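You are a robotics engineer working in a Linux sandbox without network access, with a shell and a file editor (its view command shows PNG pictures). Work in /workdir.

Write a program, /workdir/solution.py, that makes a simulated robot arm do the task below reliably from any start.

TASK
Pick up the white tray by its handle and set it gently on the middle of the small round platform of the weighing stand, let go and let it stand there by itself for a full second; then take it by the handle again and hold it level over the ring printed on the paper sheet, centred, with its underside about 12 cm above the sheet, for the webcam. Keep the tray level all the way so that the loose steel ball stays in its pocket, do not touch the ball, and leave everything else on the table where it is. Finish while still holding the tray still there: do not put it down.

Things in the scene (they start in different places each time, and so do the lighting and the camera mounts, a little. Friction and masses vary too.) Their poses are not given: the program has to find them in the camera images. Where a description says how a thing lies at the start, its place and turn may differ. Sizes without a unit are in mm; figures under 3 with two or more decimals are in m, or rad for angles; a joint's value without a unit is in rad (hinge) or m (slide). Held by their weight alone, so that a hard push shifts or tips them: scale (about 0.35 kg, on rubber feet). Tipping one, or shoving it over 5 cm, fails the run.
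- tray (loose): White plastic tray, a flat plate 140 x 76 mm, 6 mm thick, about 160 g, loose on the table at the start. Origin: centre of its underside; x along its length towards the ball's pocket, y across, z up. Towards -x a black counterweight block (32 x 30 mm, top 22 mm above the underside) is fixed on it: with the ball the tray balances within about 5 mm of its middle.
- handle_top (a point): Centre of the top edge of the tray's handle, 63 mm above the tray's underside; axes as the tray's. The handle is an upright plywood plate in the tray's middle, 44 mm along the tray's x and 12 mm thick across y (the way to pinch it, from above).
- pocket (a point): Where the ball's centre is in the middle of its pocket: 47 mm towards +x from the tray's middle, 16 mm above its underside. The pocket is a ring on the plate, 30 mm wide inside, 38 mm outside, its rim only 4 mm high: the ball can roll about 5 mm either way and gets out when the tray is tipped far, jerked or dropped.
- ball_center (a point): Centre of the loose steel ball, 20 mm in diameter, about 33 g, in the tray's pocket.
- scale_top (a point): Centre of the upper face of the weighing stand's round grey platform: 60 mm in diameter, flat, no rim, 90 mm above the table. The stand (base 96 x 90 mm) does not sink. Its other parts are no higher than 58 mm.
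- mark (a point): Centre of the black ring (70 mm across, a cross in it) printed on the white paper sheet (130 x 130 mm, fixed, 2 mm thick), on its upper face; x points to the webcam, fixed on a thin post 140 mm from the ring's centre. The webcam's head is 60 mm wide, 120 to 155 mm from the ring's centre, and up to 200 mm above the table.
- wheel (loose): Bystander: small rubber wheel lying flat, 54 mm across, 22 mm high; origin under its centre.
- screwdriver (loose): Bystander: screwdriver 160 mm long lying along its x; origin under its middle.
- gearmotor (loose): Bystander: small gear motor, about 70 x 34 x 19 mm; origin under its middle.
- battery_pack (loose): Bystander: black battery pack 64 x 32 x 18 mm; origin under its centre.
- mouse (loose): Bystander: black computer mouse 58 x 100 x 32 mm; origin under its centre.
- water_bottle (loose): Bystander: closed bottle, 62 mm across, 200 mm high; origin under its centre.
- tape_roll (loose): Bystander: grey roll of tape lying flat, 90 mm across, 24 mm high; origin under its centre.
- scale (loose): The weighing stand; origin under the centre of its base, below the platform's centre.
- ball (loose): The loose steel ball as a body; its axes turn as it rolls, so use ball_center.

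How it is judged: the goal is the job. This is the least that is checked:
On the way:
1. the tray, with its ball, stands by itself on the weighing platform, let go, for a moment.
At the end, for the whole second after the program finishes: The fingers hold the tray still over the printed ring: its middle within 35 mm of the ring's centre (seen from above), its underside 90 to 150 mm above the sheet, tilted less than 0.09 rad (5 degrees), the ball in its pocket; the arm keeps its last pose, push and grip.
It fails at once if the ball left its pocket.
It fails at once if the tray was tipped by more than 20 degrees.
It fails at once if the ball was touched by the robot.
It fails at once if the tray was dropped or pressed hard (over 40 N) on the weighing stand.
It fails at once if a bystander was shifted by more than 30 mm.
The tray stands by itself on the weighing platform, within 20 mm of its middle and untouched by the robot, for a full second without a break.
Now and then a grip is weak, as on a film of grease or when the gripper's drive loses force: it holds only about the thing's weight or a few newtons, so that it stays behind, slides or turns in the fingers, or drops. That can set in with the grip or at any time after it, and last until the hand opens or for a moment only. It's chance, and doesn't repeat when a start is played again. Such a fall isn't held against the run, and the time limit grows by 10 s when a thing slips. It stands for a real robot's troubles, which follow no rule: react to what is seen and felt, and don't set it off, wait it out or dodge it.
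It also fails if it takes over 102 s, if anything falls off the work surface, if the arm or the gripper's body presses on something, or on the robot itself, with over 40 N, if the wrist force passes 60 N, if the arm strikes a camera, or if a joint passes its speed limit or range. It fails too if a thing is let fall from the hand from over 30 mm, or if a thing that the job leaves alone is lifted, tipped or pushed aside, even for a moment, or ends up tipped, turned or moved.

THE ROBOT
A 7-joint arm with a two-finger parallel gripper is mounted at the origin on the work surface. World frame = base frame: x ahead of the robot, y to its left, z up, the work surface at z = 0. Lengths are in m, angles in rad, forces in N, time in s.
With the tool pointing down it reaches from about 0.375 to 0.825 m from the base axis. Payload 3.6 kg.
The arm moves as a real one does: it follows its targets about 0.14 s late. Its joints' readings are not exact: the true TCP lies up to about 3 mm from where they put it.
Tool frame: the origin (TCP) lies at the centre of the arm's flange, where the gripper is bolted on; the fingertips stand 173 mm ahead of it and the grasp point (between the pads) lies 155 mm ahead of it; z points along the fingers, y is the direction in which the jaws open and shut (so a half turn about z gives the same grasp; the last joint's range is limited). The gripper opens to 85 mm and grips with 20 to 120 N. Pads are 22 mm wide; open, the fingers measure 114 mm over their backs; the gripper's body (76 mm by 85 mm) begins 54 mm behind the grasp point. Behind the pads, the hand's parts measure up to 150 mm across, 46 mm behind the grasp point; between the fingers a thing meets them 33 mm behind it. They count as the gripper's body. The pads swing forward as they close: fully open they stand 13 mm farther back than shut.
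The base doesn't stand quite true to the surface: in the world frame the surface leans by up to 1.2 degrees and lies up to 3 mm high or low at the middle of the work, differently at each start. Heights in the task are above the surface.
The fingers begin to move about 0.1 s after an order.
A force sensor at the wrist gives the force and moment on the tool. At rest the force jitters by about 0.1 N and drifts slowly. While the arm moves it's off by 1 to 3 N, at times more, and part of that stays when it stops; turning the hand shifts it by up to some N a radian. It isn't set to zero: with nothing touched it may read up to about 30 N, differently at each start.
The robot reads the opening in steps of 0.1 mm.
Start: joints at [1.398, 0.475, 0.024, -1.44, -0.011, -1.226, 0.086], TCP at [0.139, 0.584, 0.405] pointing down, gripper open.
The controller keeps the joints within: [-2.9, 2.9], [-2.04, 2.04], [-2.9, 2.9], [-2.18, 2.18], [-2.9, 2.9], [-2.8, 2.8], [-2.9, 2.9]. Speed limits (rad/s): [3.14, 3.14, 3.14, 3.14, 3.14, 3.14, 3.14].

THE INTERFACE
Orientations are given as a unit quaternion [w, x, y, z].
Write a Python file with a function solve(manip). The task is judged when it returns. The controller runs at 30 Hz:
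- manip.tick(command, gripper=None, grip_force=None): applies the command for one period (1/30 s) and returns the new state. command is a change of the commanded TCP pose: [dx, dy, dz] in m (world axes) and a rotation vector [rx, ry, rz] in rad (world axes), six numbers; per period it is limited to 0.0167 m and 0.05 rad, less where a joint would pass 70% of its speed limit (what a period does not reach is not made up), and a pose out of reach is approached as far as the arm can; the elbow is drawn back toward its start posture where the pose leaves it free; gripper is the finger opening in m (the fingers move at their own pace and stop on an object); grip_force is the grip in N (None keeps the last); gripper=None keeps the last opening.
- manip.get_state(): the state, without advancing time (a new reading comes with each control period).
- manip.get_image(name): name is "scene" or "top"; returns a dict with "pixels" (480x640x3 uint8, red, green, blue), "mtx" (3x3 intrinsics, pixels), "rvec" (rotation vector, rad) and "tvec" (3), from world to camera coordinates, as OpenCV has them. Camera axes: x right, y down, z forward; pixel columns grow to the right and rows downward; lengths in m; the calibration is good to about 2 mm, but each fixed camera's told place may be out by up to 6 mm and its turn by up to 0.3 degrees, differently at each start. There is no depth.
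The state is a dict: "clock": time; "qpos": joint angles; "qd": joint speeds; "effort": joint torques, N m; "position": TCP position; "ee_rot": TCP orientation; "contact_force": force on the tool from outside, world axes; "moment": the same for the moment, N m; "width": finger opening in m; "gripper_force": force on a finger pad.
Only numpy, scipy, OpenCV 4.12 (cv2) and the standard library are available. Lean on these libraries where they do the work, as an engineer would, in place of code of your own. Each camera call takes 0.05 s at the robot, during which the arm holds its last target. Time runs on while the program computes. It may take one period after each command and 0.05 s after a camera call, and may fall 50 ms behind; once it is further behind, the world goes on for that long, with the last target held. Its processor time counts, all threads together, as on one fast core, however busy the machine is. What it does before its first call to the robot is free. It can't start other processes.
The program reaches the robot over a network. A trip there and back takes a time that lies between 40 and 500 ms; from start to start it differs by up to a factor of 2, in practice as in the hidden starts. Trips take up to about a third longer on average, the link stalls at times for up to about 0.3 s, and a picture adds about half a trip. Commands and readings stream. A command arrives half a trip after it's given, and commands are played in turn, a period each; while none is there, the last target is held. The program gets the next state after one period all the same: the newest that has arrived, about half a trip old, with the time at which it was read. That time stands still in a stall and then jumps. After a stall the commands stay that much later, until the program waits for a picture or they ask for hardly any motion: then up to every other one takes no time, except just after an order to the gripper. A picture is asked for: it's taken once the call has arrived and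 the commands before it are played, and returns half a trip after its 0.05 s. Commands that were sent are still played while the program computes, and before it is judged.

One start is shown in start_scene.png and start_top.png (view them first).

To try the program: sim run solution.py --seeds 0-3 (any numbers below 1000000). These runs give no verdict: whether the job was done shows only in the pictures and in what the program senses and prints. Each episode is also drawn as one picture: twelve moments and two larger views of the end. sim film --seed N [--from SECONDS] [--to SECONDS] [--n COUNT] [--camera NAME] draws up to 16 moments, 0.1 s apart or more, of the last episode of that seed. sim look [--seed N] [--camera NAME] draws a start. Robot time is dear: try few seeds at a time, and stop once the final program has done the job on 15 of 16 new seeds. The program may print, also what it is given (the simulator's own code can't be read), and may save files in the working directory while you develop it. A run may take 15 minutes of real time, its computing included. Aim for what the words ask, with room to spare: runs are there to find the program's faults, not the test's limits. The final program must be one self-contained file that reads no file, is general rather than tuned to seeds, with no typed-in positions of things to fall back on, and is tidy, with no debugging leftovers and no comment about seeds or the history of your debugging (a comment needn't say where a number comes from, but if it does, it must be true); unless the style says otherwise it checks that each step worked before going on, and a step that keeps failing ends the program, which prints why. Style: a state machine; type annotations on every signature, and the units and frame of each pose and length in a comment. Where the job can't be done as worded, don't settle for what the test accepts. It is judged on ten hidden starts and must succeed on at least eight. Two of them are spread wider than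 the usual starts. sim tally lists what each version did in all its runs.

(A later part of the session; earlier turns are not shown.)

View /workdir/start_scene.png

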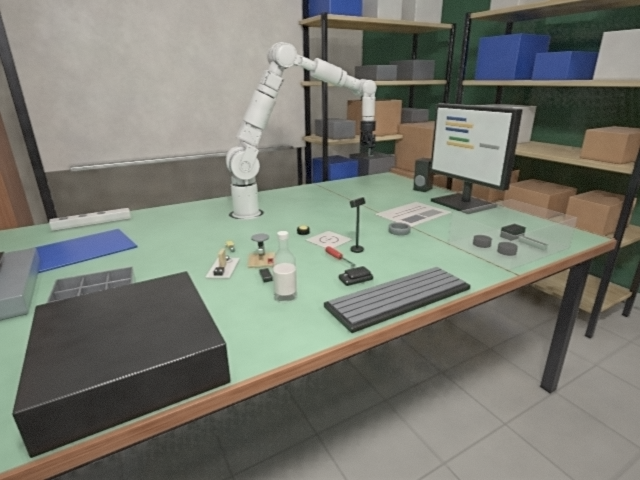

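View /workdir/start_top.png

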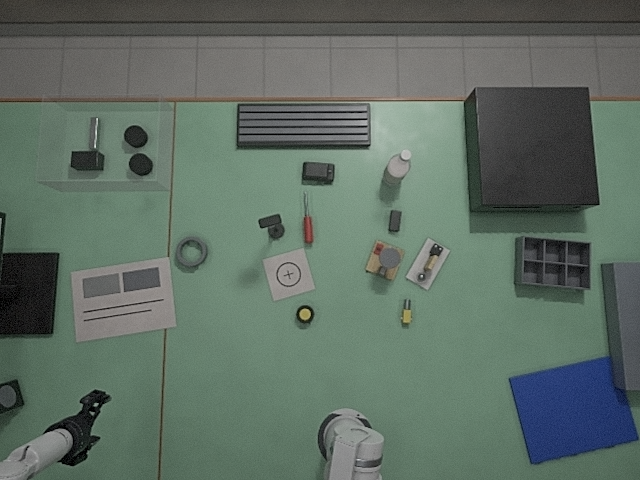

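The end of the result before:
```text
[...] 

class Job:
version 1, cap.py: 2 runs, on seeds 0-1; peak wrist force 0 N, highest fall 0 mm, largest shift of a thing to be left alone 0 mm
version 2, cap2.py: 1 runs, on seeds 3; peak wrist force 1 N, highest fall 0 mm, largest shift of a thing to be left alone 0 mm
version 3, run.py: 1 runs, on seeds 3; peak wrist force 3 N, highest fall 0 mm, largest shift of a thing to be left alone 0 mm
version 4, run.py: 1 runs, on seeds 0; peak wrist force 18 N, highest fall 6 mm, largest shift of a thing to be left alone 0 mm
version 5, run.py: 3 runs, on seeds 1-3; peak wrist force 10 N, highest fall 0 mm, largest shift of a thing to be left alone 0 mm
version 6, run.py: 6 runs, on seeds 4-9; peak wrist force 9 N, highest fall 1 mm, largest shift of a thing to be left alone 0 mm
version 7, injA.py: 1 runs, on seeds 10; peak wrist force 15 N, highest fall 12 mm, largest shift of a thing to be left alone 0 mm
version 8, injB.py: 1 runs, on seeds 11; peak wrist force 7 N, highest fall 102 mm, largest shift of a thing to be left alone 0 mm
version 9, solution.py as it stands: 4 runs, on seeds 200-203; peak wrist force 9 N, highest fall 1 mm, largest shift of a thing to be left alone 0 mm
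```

```bash
cd /workdir; sim look --seed 202 --camera top; cat > t11.py <<'E'
from t1 import *
v=mk(d,cv2.imread(sorted(glob.glob('pics/look_*'),key=lambda s:int(s[10:-4]))[-1])[...,::-1]);f=Finder(v)
m=f.mark();t=f.tray();p=f.platform(t);print(m.position,t.position,p,f.tall_things(m,t,p))
import dev;dev.print=lambda *a,**k:None
j=Job.__new__(Job)
for i in list(range(1,9))+list(range(11,88)):
    v=mk(d,cv2.imread('pics/look_%d.png'%i)[...,::-1]);f=Finder(v);m=f.mark();t=f.tray();p=f.platform(t);j.tall=f.tall_things(m,t,p)
    w=[j.clear_way(t.position,p),j.clear_way(p,m.position)]
    if any(x is None for x in w): print(i,[x is None for x in w],m.position.round(2),t.position.round(2),p.round(2),None if j.tall is None else j.tall.round(2).tolist())
E
OMP_NUM_THREADS=1 python3 t11.py
```

```text
picture: /workdir/pics/look_87.png
mark 0.3 0.2 0.64
tray [0.65, 0.02, 0.02]
platform 0.87 0.07 0.63
tall 1 1.0 0.99 0.14
[0.45789732 0.32586741 0.002     ] [0.40989904 0.10081656 0.        ] [ 0.38157678 -0.32721724  0.09      ] [[ 0.5946794   0.35571137]
 [ 0.748      -0.108     ]]
22 [True, True] [ 0.54 -0.    0.  ] [ 0.67 -0.21  0.  ] [0.42 0.18 0.09] [[0.67, 0.02], [0.52, 0.13], [0.75, -0.06]]
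33 [True, False] [ 0.54 -0.02  0.  ] [ 0.53 -0.39  0.  ] [0.69 0.16 0.09] [[0.67, -0.07], [0.78, -0.08]]
36 [True, False] [0.45 0.1  0.  ] [ 0.62 -0.27  0.  ] [0.64 0.34 0.09] [[0.59, 0.1], [0.78, -0.1]]
37 [True, False] [0.48 0.01 0.  ] [ 0.55 -0.27  0.  ] [0.61 0.18 0.09] [[0.62, -0.02], [0.76, -0.19]]
38 [True, False] [ 0.52 -0.13  0.  ] [ 0.55 -0.33  0.  ] [0.49 0.33 0.09] [[0.66, -0.1], [0.55, -0.27], [0.79, -0.16]]
44 [False, True] [ 0.37 -0.25  0.  ] [0.49 0.24 0.  ] [ 0.61 -0.14  0.09] [[0.51, -0.27], [0.82, -0.19]]
45 [True, True] [ 0.49 -0.29  0.  ] [0.5  0.18 0.  ] [ 0.6  -0.14  0.09] [[0.62, -0.25], [0.83, -0.17]]
46 [False, True] [ 0.42 -0.39  0.  ] [ 0.54 -0.14  0.  ] [0.65 0.26 0.09] [[0.55, -0.35], [0.79, -0.21]]
53 [True, False] [ 0.54 -0.11  0.  ] [0.36 0.36 0.  ] [ 0.59 -0.33  0.09] [[0.67, -0.15], [0.81, -0.15]]
55 [True, True] [0.5  0.04 0.  ] [ 0.48 -0.24  0.  ] [0.5  0.2  0.09] [[0.52, 0.17], [0.64, 0.02], [0.77, -0.15]]
67 [True, False] [ 0.45 -0.09  0.  ] [0.55 0.36 0.  ] [ 0.57 -0.23  0.09] [[0.59, -0.07], [0.77, -0.18]]
69 [True, False] [ 0.49 -0.05  0.  ] [0.42 0.37 0.  ] [ 0.56 -0.3   0.09] [[0.62, -0.02], [0.45, 0.08], [0.8, -0.12]]
84 [True, True] [0.5  0.25 0.  ] [ 0.63 -0.24  0.  ] [0.51 0.05 0.09] [[0.45, 0.12], [0.63, 0.2], [0.8, -0.16]]
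```

```bash
cd /workdir; python3 - <<'E'
s=open('dev.py').read()
def rep(a,b):
    global s
    assert a in s,a
    s=s.replace(a,b)
def cut(a,b,new):
    global s
    i=s.index(a);j=s.index(b,i);s=s[:i]+new+s[j:]
rep('''    def distance_to(self''','''    def candidates(self, scores: Array) -> Iterator[tuple[int, int]]:
        """The cells of a map's three highest separate peaks."""
        for _ in range(3):
            cell = np.unravel_index(np.argmax(scores), scores.shape)
            yield cell
            scores = scores * (self.distance_to(self.grid[cell]) > 0.05)

    def distance_to(self''')
rep("Iterable, Sequence","Iterable, Iterator, Sequence")
cut("        x, y = self.peak(paper * line)","        return flat_pose((x, y, SHEET_HEIGHT), yaw)",'''        scores = paper * line
        fits = []
        for cell in self.candidates(scores):
            values, score = fit_model(
                self.view, lambda v: sheet_model(flat_pose((v[0], v[1], SHEET_HEIGHT), v[2])),
                [(*self.grid[cell], yaw) for yaw in np.arange(0.0, np.pi / 2, 0.13)],
                (0.002, 0.002, 0.03))
            fits.append((scores[cell] * score, *values))
        quality, x, y, yaw = max(fits)
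        print('mark', [round(float(f[0]), 3) for f in fits])  #DBG
        if quality < 0.04:
            raise StepFailed("the printed ring is not to be seen")
''')
rep('''        for _ in range(3):
            cell = np.unravel_index(np.argmax(best), best.shape)
''','''        for cell in self.candidates(best):
''')
rep("            best = best * (self.distance_to(self.grid[cell]) > 0.05)\n","")
cut("    return [hand.apply(box((-half_x","def platform_model",'''    fingers = box((-0.010, -width / 2 - 0.014, 0.125), (0.010, width / 2 + 0.014, 0.175))
    links = box((-0.020, -width / 2 - 0.030, 0.080), (0.020, width / 2 + 0.030, 0.130))
    return [hand.apply(fingers), hand.apply(links)]


''')
rep("webcams = [side[:2] for side in sides if post","webcams = [side[:2] for side in sides\n                   if post")
rep('''The places (m, world x and y) of webcam and bottle; None if either is not seen.''','''Where (m, world x and y) webcam and bottle may stand; None if either is not seen.''')
rep('''so the lighting does not matter. The background is a blend of colours that varies
    around the patch, and of an earlier picture if there is one.''','''so the lighting matters little. The background is a blend
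    of colours that varies around the patch, and of an earlier picture if there is one.''')
rep('''"""Finds things in a picture from the top camera, taking the surface to be at z = 0."""''','''"""Finds things in a picture from the top camera, taking the surface to be at z = 0.

    All lengths in its methods, radii of bands included, are in m.
    """''')
rep("TOUCH_FORCE = 2.0","TOUCH_FORCE = 3.0")
rep("TOUCH_FORCE * 0.7","TOUCH_FORCE * 0.8")
rep('''        return float(self.state["clock"])''','''        """The time (s) of the last reading."""
        return float(self.state["clock"])''')
rep('''        return bool(self.state["gripper_force"]''','''        """Whether the pads press clearly less than they were told to."""
        return bool(self.state["gripper_force"]''')
open('dev.py','w').write(s)
open('solution.py','w').write(''.join(l for l in s.splitlines(True) if '#DBG' not in l))
E
export OMP_NUM_THREADS=1
python3 t8.py "list(range(1,9))+list(range(11,27))" > a.txt 2>&1 & python3 t8.py "range(27,47)" >b.txt 2>&1 & python3 t8.py "range(47,67)" > c.txt 2>&1 & python3 t8.py "range(67,88)" > d.txt 2>&1; wait
grep -h -e FAIL -e DIFF -e Err [a-d].txt; cat [a-d].txt | wc -l; cat [a-d].txt | grep -o 'mark \[[^]]*\]' | sort | head -4;  cat [a-d].txt | grep -o 'mark \[[^]]*\]' | sort -k3 | tail -3; grep -c DBG solution.py
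```

```text
85
mark [0.112, 0.005, 0.011]
mark [0.122, 0.02, 0.01]
mark [0.137, 0.019, 0.005]
mark [0.142, 0.005, 0.021]
mark [0.191, 0.04, 0.008]
mark [0.192, 0.043, 0.004]
mark [0.152, 0.048, 0.006]
0
```

```bash
cd /workdir; sim run solution.py --seeds 300-307 > f1.txt; grep -v -E '  (SURVEY|CALIBRATE|MEASURE|APPROACH|GRASP|LIFT|CARRY_TO_STAND|SET_DOWN|LET_GO|CARRY_TO_RING|HOLD)$|printed:' f1.txt; sim tally | tail -1
```

```text
seed 300: ran (57.67 s, 4.17 s of it while the program computed)
  peaks (forces smoothed over 0.04 s; joint_speed as a share of its limit): {'wrist_N': 6.49, 'joint_speed': 0.4}
             seen 1 mm off the ring's centre, 120 mm above it, tilted 0.8 deg
     56.0 s  Done: the tray is held over the ring.
seed 301: ran (56.77 s, 4.02 s of it while the program computed)
  peaks (forces smoothed over 0.04 s; joint_speed as a share of its limit): {'wrist_N': 11.65, 'joint_speed': 0.23}
             seen 0 mm off the ring's centre, 122 mm above it, tilted 0.7 deg
     55.1 s  Done: the tray is held over the ring.
seed 302: ran (82.08 s, 5.12 s of it while the program computed)
  peaks (forces smoothed over 0.04 s; joint_speed as a share of its limit): {'wrist_N': 6.71, 'joint_speed': 0.24}
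             the grip is not sound
             the grip has no force
             seen 3 mm off the ring's centre, 122 mm above it, tilted 0.6 deg
     80.3 s  Done: the tray is held over the ring.
seed 303: ran (62.52 s, 4.53 s of it while the program computed)
  peaks (forces smoothed over 0.04 s; joint_speed as a share of its limit): {'wrist_N': 9.46, 'joint_speed': 0.26}
             the grip has no force
             seen 5 mm off the ring's centre, 118 mm above it, tilted 0.5 deg
     60.8 s  Done: the tray is held over the ring.
seed 304: ran (62.88 s, 4.19 s of it while the program computed)
  peaks (forces smoothed over 0.04 s; joint_speed as a share of its limit): {'wrist_N': 8.54, 'joint_speed': 0.25}
             seen 3 mm off the ring's centre, 121 mm above it, tilted 1.2 deg
     61.2 s  Done: the tray is held over the ring.
seed 305: ran (61.83 s, 4.11 s of it while the program computed)
  peaks (forces smoothed over 0.04 s; joint_speed as a share of its limit): {'wrist_N': 10.96, 'joint_speed': 0.23}
             seen 0 mm off the ring's centre, 123 mm above it, tilted 1.6 deg
     60.1 s  Done: the tray is held over the ring.
seed 306: ran (62.2 s, 4.09 s of it while the program computed)
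  peaks (forces smoothed over 0.04 s; joint_speed as a share of its limit): {'wrist_N': 8.23, 'joint_speed': 0.24}
             seen 2 mm off the ring's centre, 120 mm above it, tilted 0.5 deg
     60.5 s  Done: the tray is held over the ring.
seed 307: ran (58.59 s, 4.36 s of it while the program computed)
  peaks (forces smoothed over 0.04 s; joint_speed as a share of its limit): {'wrist_N': 12.09, 'joint_speed': 0.25}
             seen 0 mm off the ring's centre, 123 mm above it, tilted 0.6 deg
     56.9 s  Done: the tray is held over the ring.
seed 300 drawn, picture: /workdir/pics/film_28_300.png
seed 301 drawn, picture: /workdir/pics/film_28_301.png
seed 302 drawn, picture: /workdir/pics/film_28_302.png
seed 303 drawn, picture: /workdir/pics/film_28_303.png
seed 304 drawn, picture: /workdir/pics/film_28_304.png
seed 305 drawn, picture: /workdir/pics/film_28_305.png
seed 306 drawn, picture: /workdir/pics/film_28_306.png
seed 307 drawn, picture: /workdir/pics/film_28_307.png
8 run
version 10, solution.py as it stands: 8 runs, on seeds 300-307; peak wrist force 12 N, highest fall 1 mm, largest shift of a thing to be left alone 0 mm
```

```bash
cd /workdir; sim run solution.py --seeds 308-315 > f2.txt; grep -v -E '  (SURVEY|CALIBRATE|MEASURE|APPROACH|GRASP|LIFT|CARRY_TO_STAND|SET_DOWN|LET_GO|CARRY_TO_RING|HOLD)$|printed:|drawn' f2.txt; sim tally | tail -1; sed -n '/seed 302: ran/,/seed 304: ran/p' f1.txt; python3 -c "
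import cv2,glob,numpy as np
fs=[sorted(glob.glob('pics/film_*_%d.png'%s))[-1] for s in range(300,316)]
ims=[]
for f in fs:
    a=cv2.imread(f);ims.append(cv2.resize(np.hstack([a[820:1020,150:470],a[820:1020,730:1030]]),None,fx=1.05,fy=1.05,interpolation=cv2.INTER_CUBIC))
ims+=[ims[0]*0]*2
cv2.imwrite('o.png',np.vstack([np.hstack(ims[i:i+3]) for i in range(0,18,3)]))"
```

View /workdir/o.png

```text
seed 308: ran (58.76 s, 3.77 s of it while the program computed)
  peaks (forces smoothed over 0.04 s; joint_speed as a share of its limit): {'wrist_N': 7.51, 'joint_speed': 0.38}
             seen 2 mm off the ring's centre, 119 mm above it, tilted 1.0 deg
     57.0 s  Done: the tray is held over the ring.
seed 309: ran (59.63 s, 3.77 s of it while the program computed)
  peaks (forces smoothed over 0.04 s; joint_speed as a share of its limit): {'wrist_N': 7.44, 'joint_speed': 0.37}
             seen 1 mm off the ring's centre, 123 mm above it, tilted 0.4 deg
     58.0 s  Done: the tray is held over the ring.
seed 310: ran (61.44 s, 3.74 s of it while the program computed)
  peaks (forces smoothed over 0.04 s; joint_speed as a share of its limit): {'wrist_N': 10.08, 'joint_speed': 0.3}
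             seen 0 mm off the ring's centre, 123 mm above it, tilted 1.5 deg
     59.7 s  Done: the tray is held over the ring.
seed 311: ran (58.56 s, 3.82 s of it while the program computed)
  peaks (forces smoothed over 0.04 s; joint_speed as a share of its limit): {'wrist_N': 8.26, 'joint_speed': 0.38}
             seen 1 mm off the ring's centre, 121 mm above it, tilted 0.1 deg
     56.9 s  Done: the tray is held over the ring.
seed 312: ran (59.65 s, 4.06 s of it while the program computed)
  peaks (forces smoothed over 0.04 s; joint_speed as a share of its limit): {'wrist_N': 9.72, 'joint_speed': 0.24}
             seen 1 mm off the ring's centre, 117 mm above it, tilted 1.9 deg
     57.9 s  Done: the tray is held over the ring.
seed 313: ran (58.61 s, 4.47 s of it while the program computed)
  peaks (forces smoothed over 0.04 s; joint_speed as a share of its limit): {'wrist_N': 6.86, 'joint_speed': 0.28}
             seen 1 mm off the ring's centre, 122 mm above it, tilted 1.1 deg
     56.9 s  Done: the tray is held over the ring.
seed 314: ran (63.25 s, 4.21 s of it while the program computed)
  peaks (forces smoothed over 0.04 s; joint_speed as a share of its limit): {'wrist_N': 5.79, 'joint_speed': 0.27}
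             seen 3 mm off the ring's centre, 122 mm above it, tilted 1.5 deg
     61.6 s  Done: the tray is held over the ring.
seed 315: ran (59.78 s, 4.22 s of it while the program computed)
  peaks (forces smoothed over 0.04 s; joint_speed as a share of its limit): {'wrist_N': 10.15, 'joint_speed': 0.45}
             seen 1 mm off the ring's centre, 121 mm above it, tilted 0.3 deg
     58.1 s  Done: the tray is held over the ring.
8 run
version 10, solution.py as it stands: 16 runs, on seeds 300-315; peak wrist force 12 N, highest fall 1 mm, largest shift of a thing to be left alone 0 mm
seed 302: ran (82.08 s, 5.12 s of it while the program computed)
  peaks (forces smoothed over 0.04 s; joint_speed as a share of its limit): {'wrist_N': 6.71, 'joint_speed': 0.24}
  printed:
      0.0 s  SURVEY
      1.2 s  CALIBRATE
     11.2 s  MEASURE
     11.2 s  APPROACH
     14.7 s  GRASP
     21.2 s  LIFT
     23.5 s  CARRY_TO_STAND
     29.4 s  SET_DOWN
     36.2 s  LET_GO
     41.0 s  GRASP
     45.9 s  LIFT
             the grip is not sound
     48.1 s  SET_DOWN
     54.8 s  LET_GO
     59.4 s  GRASP
             the grip has no force
     64.9 s  GRASP
     68.3 s  LIFT
     70.5 s  CARRY_TO_RING
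     79.2 s  HOLD
             seen 3 mm off the ring's centre, 122 mm above it, tilted 0.6 deg
     80.3 s  Done: the tray is held over the ring.
seed 303: ran (62.52 s, 4.53 s of it while the program computed)
  peaks (forces smoothed over 0.04 s; joint_speed as a share of its limit): {'wrist_N': 9.46, 'joint_speed': 0.26}
  printed:
      0.0 s  SURVEY
      1.2 s  CALIBRATE
     11.1 s  MEASURE
     11.1 s  APPROACH
     16.6 s  GRASP
             the grip has no force
     23.9 s  GRASP
     27.3 s  LIFT
     29.7 s  CARRY_TO_STAND
     36.5 s  SET_DOWN
     43.3 s  LET_GO
     48.1 s  GRASP
     53.1 s  LIFT
     55.4 s  CARRY_TO_RING
     59.7 s  HOLD
             seen 5 mm off the ring's centre, 118 mm above it, tilted 0.5 deg
     60.8 s  Done: the tray is held over the ring.
seed 304: ran (62.88 s, 4.19 s of it while the program computed)
```

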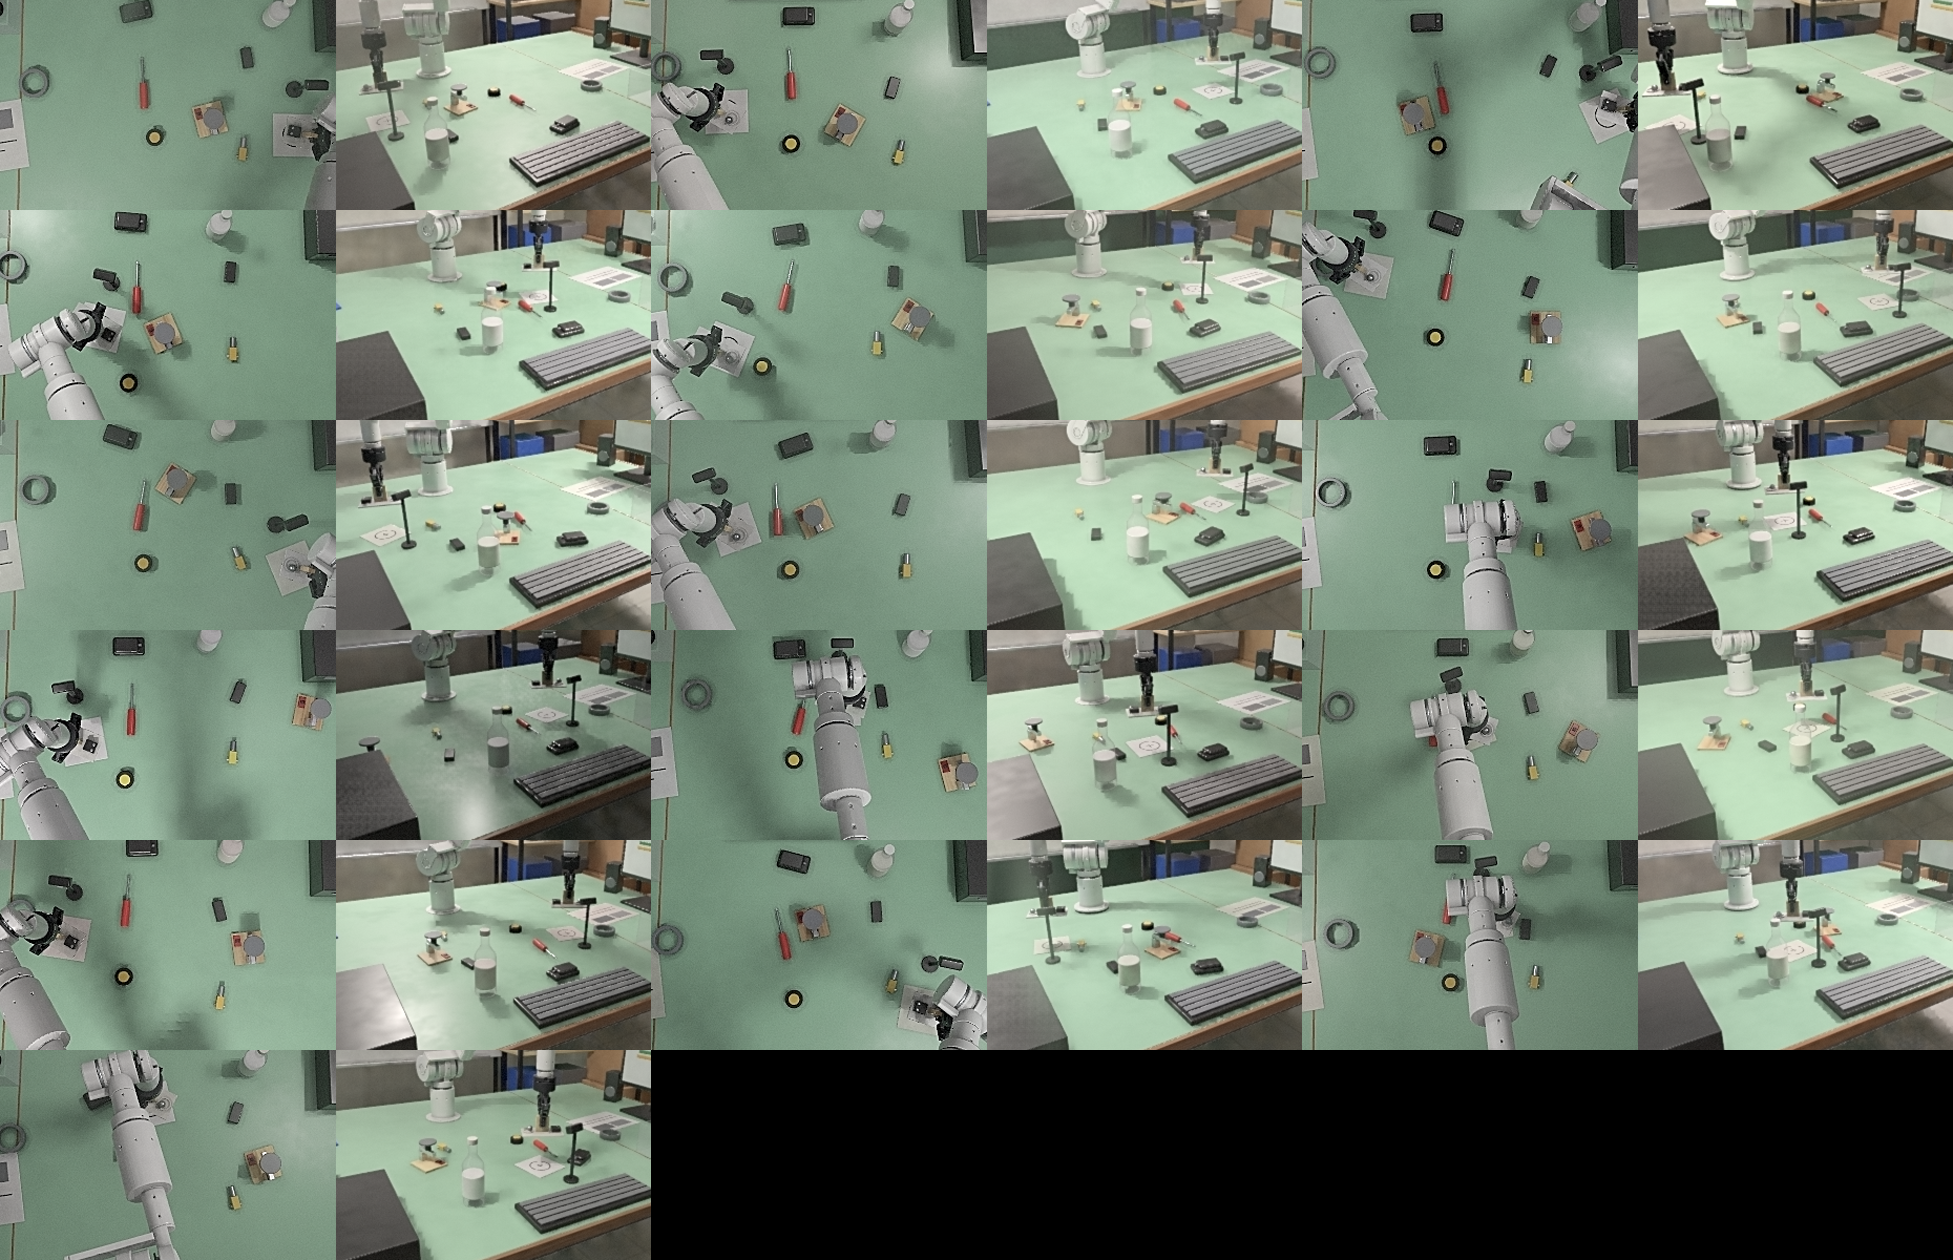

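```bash
cd /workdir; python3 -c "
import cv2,glob,numpy as np
c=[(380,84),(1213,58),(1668,92),(540,263),(1195,258),(1882,265),(378,500),(1215,470),(1785,487),(547,684),(1146,710),(1805,692),(570,903),(1045,911),(1795,919),(545,1130)]
o=cv2.imread('o.png')
cv2.imwrite('o2.png',np.vstack([np.hstack([cv2.resize(cv2.getRectSubPix(o,(64,44),(x,y-5)),None,fx=7,fy=7,interpolation=cv2.INTER_CUBIC) for x,y in c[i:i+4]]) for i in range(0,16,4)]))"; sim film --seed 303 --from 43 --to 53 --n 6 --camera scene
```

View /workdir/o2.png

```text
picture: /workdir/pics/part_1_303.png
```

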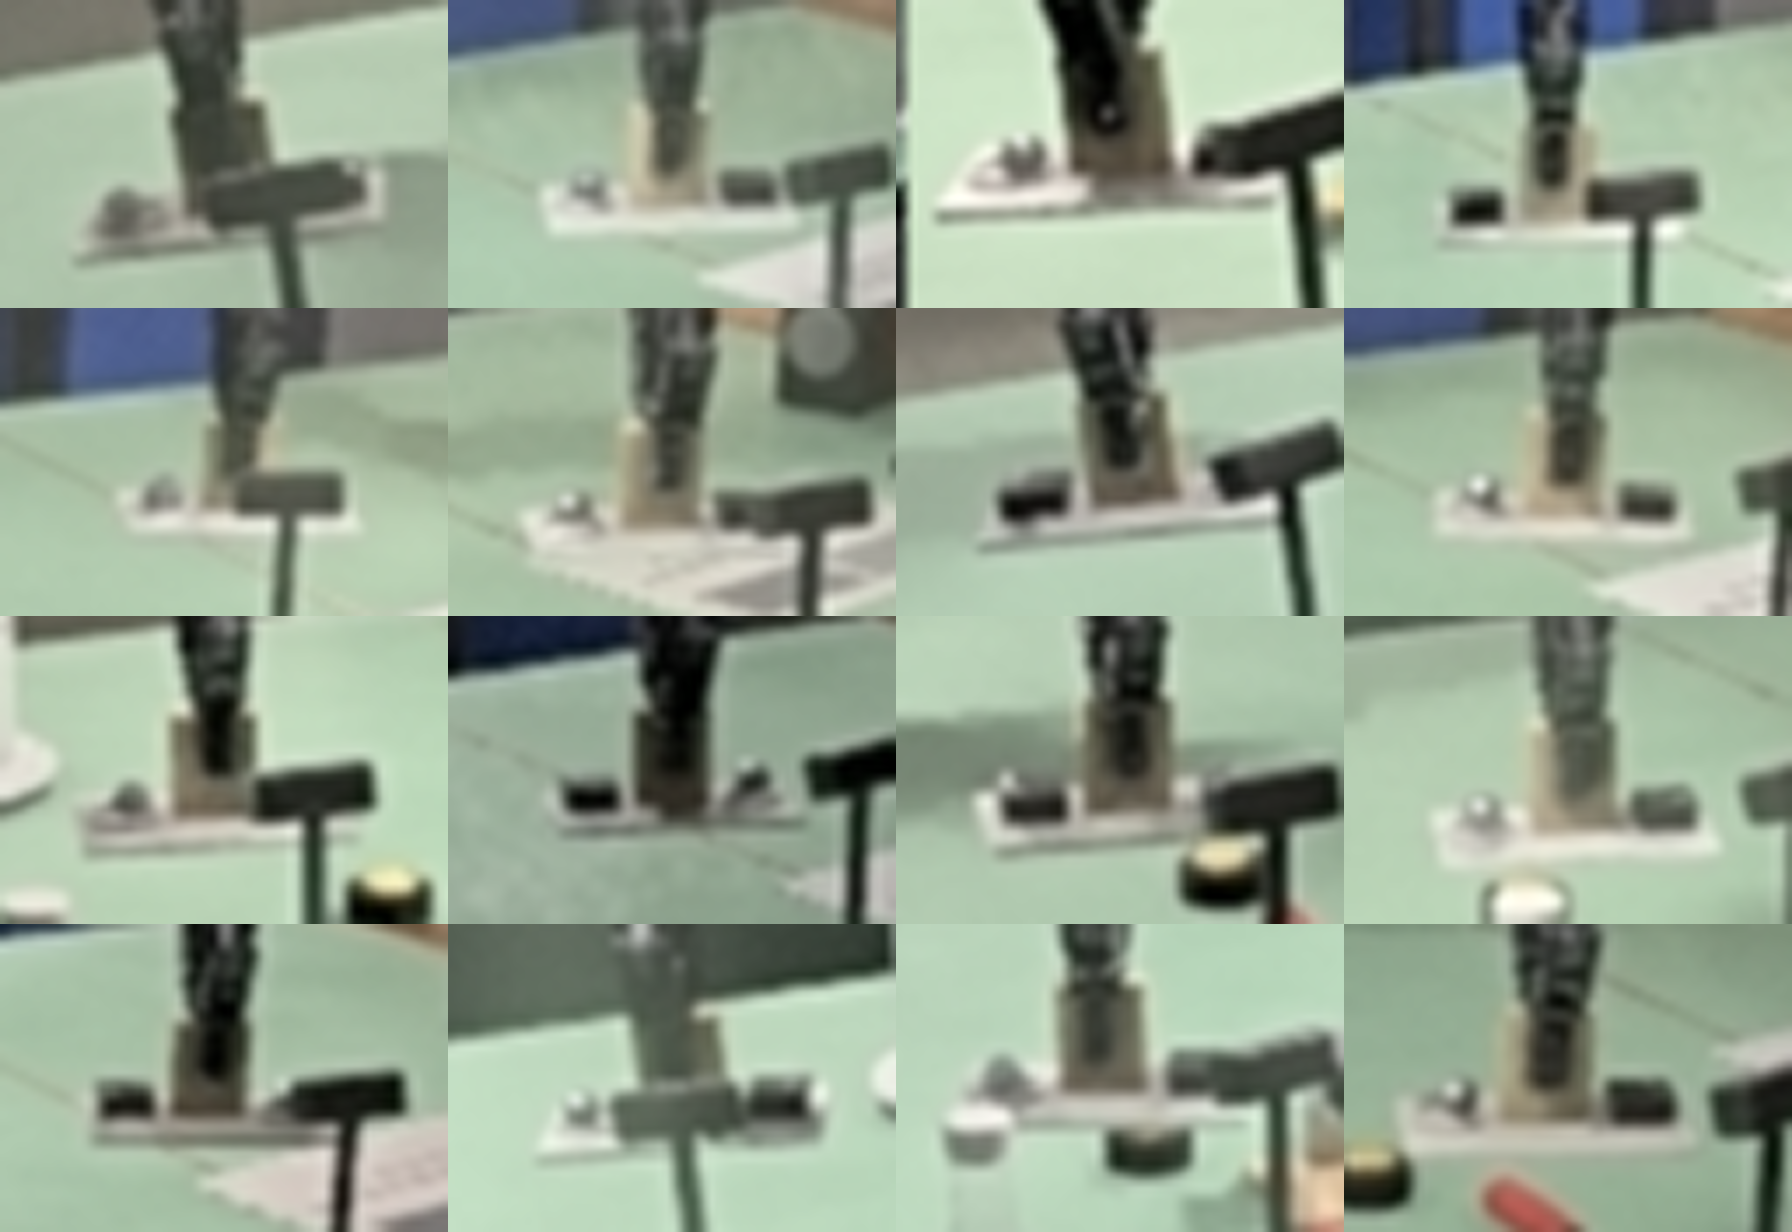

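```bash
cd /workdir; for a in "303 57.6" "310 56.8" "312 55.3" "303 46.5"; do set -- $a; sim film --seed $1 --from $2 --to $2 --n 1 --camera scene; done; python3 -c "
import cv2,glob,os,numpy as np
fs=sorted(glob.glob('pics/part_*'),key=os.path.getmtime)[-4:]
ims=[cv2.imread(f) for f in fs];print([i.shape for i in ims])
w=ims[0].shape[1];k=w/640 if ims[0].shape[0]*4==w*3 else 1
ims=[cv2.resize(i[int(130*k):int(290*k),int(180*k):int(420*k)],(960,640),interpolation=cv2.INTER_CUBIC) for i in ims]
cv2.imwrite('o2.png',np.vstack([np.hstack(ims[:2]),np.hstack(ims[2:])]))"
```

View /workdir/o2.png

```text
picture: /workdir/pics/part_2_303.png
picture: /workdir/pics/part_3_310.png
picture: /workdir/pics/part_4_312.png
picture: /workdir/pics/part_5_303.png
[(450, 1200, 3), (450, 1200, 3), (450, 1200, 3), (450, 1200, 3)]
```

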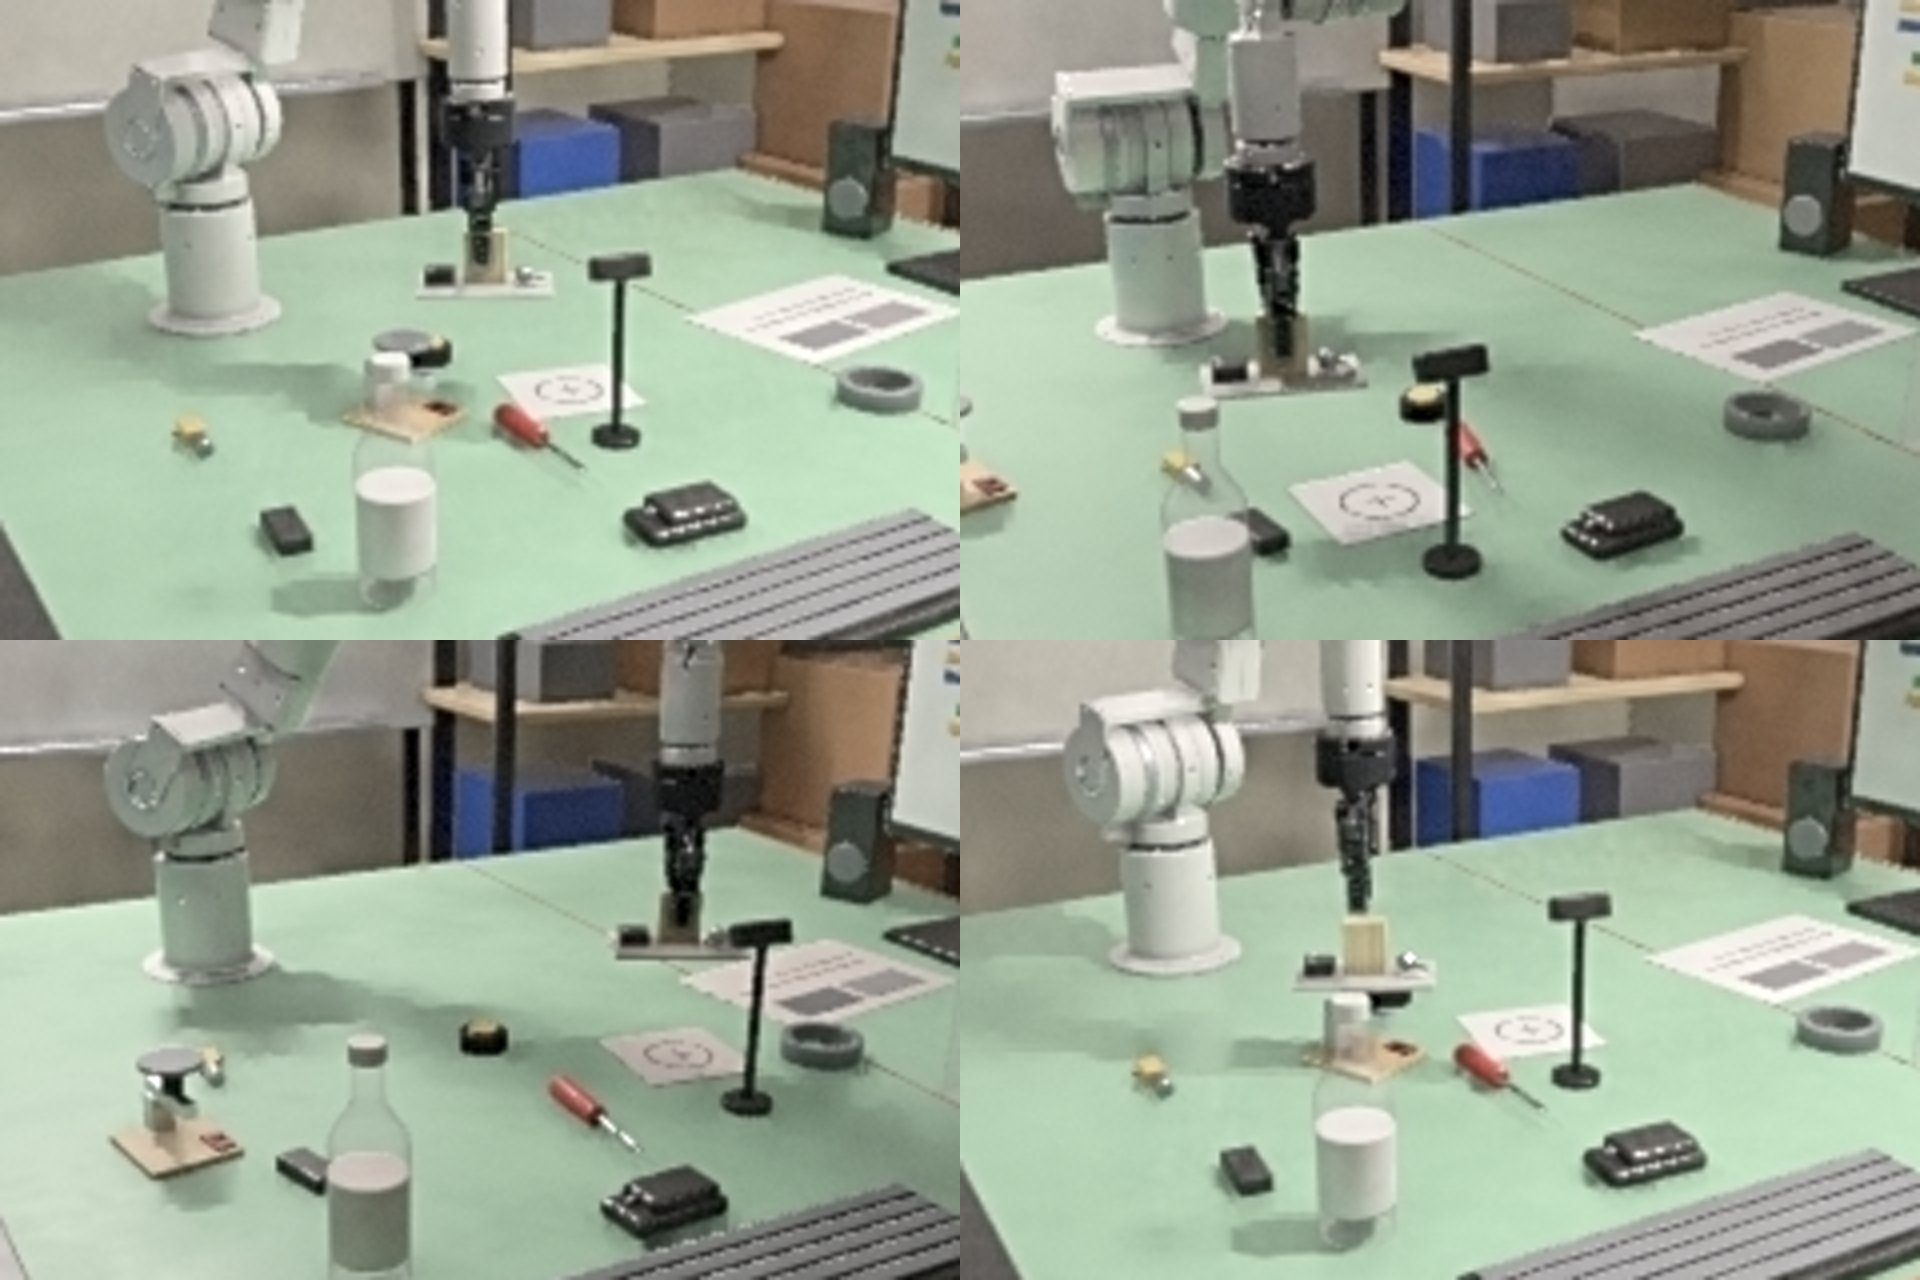

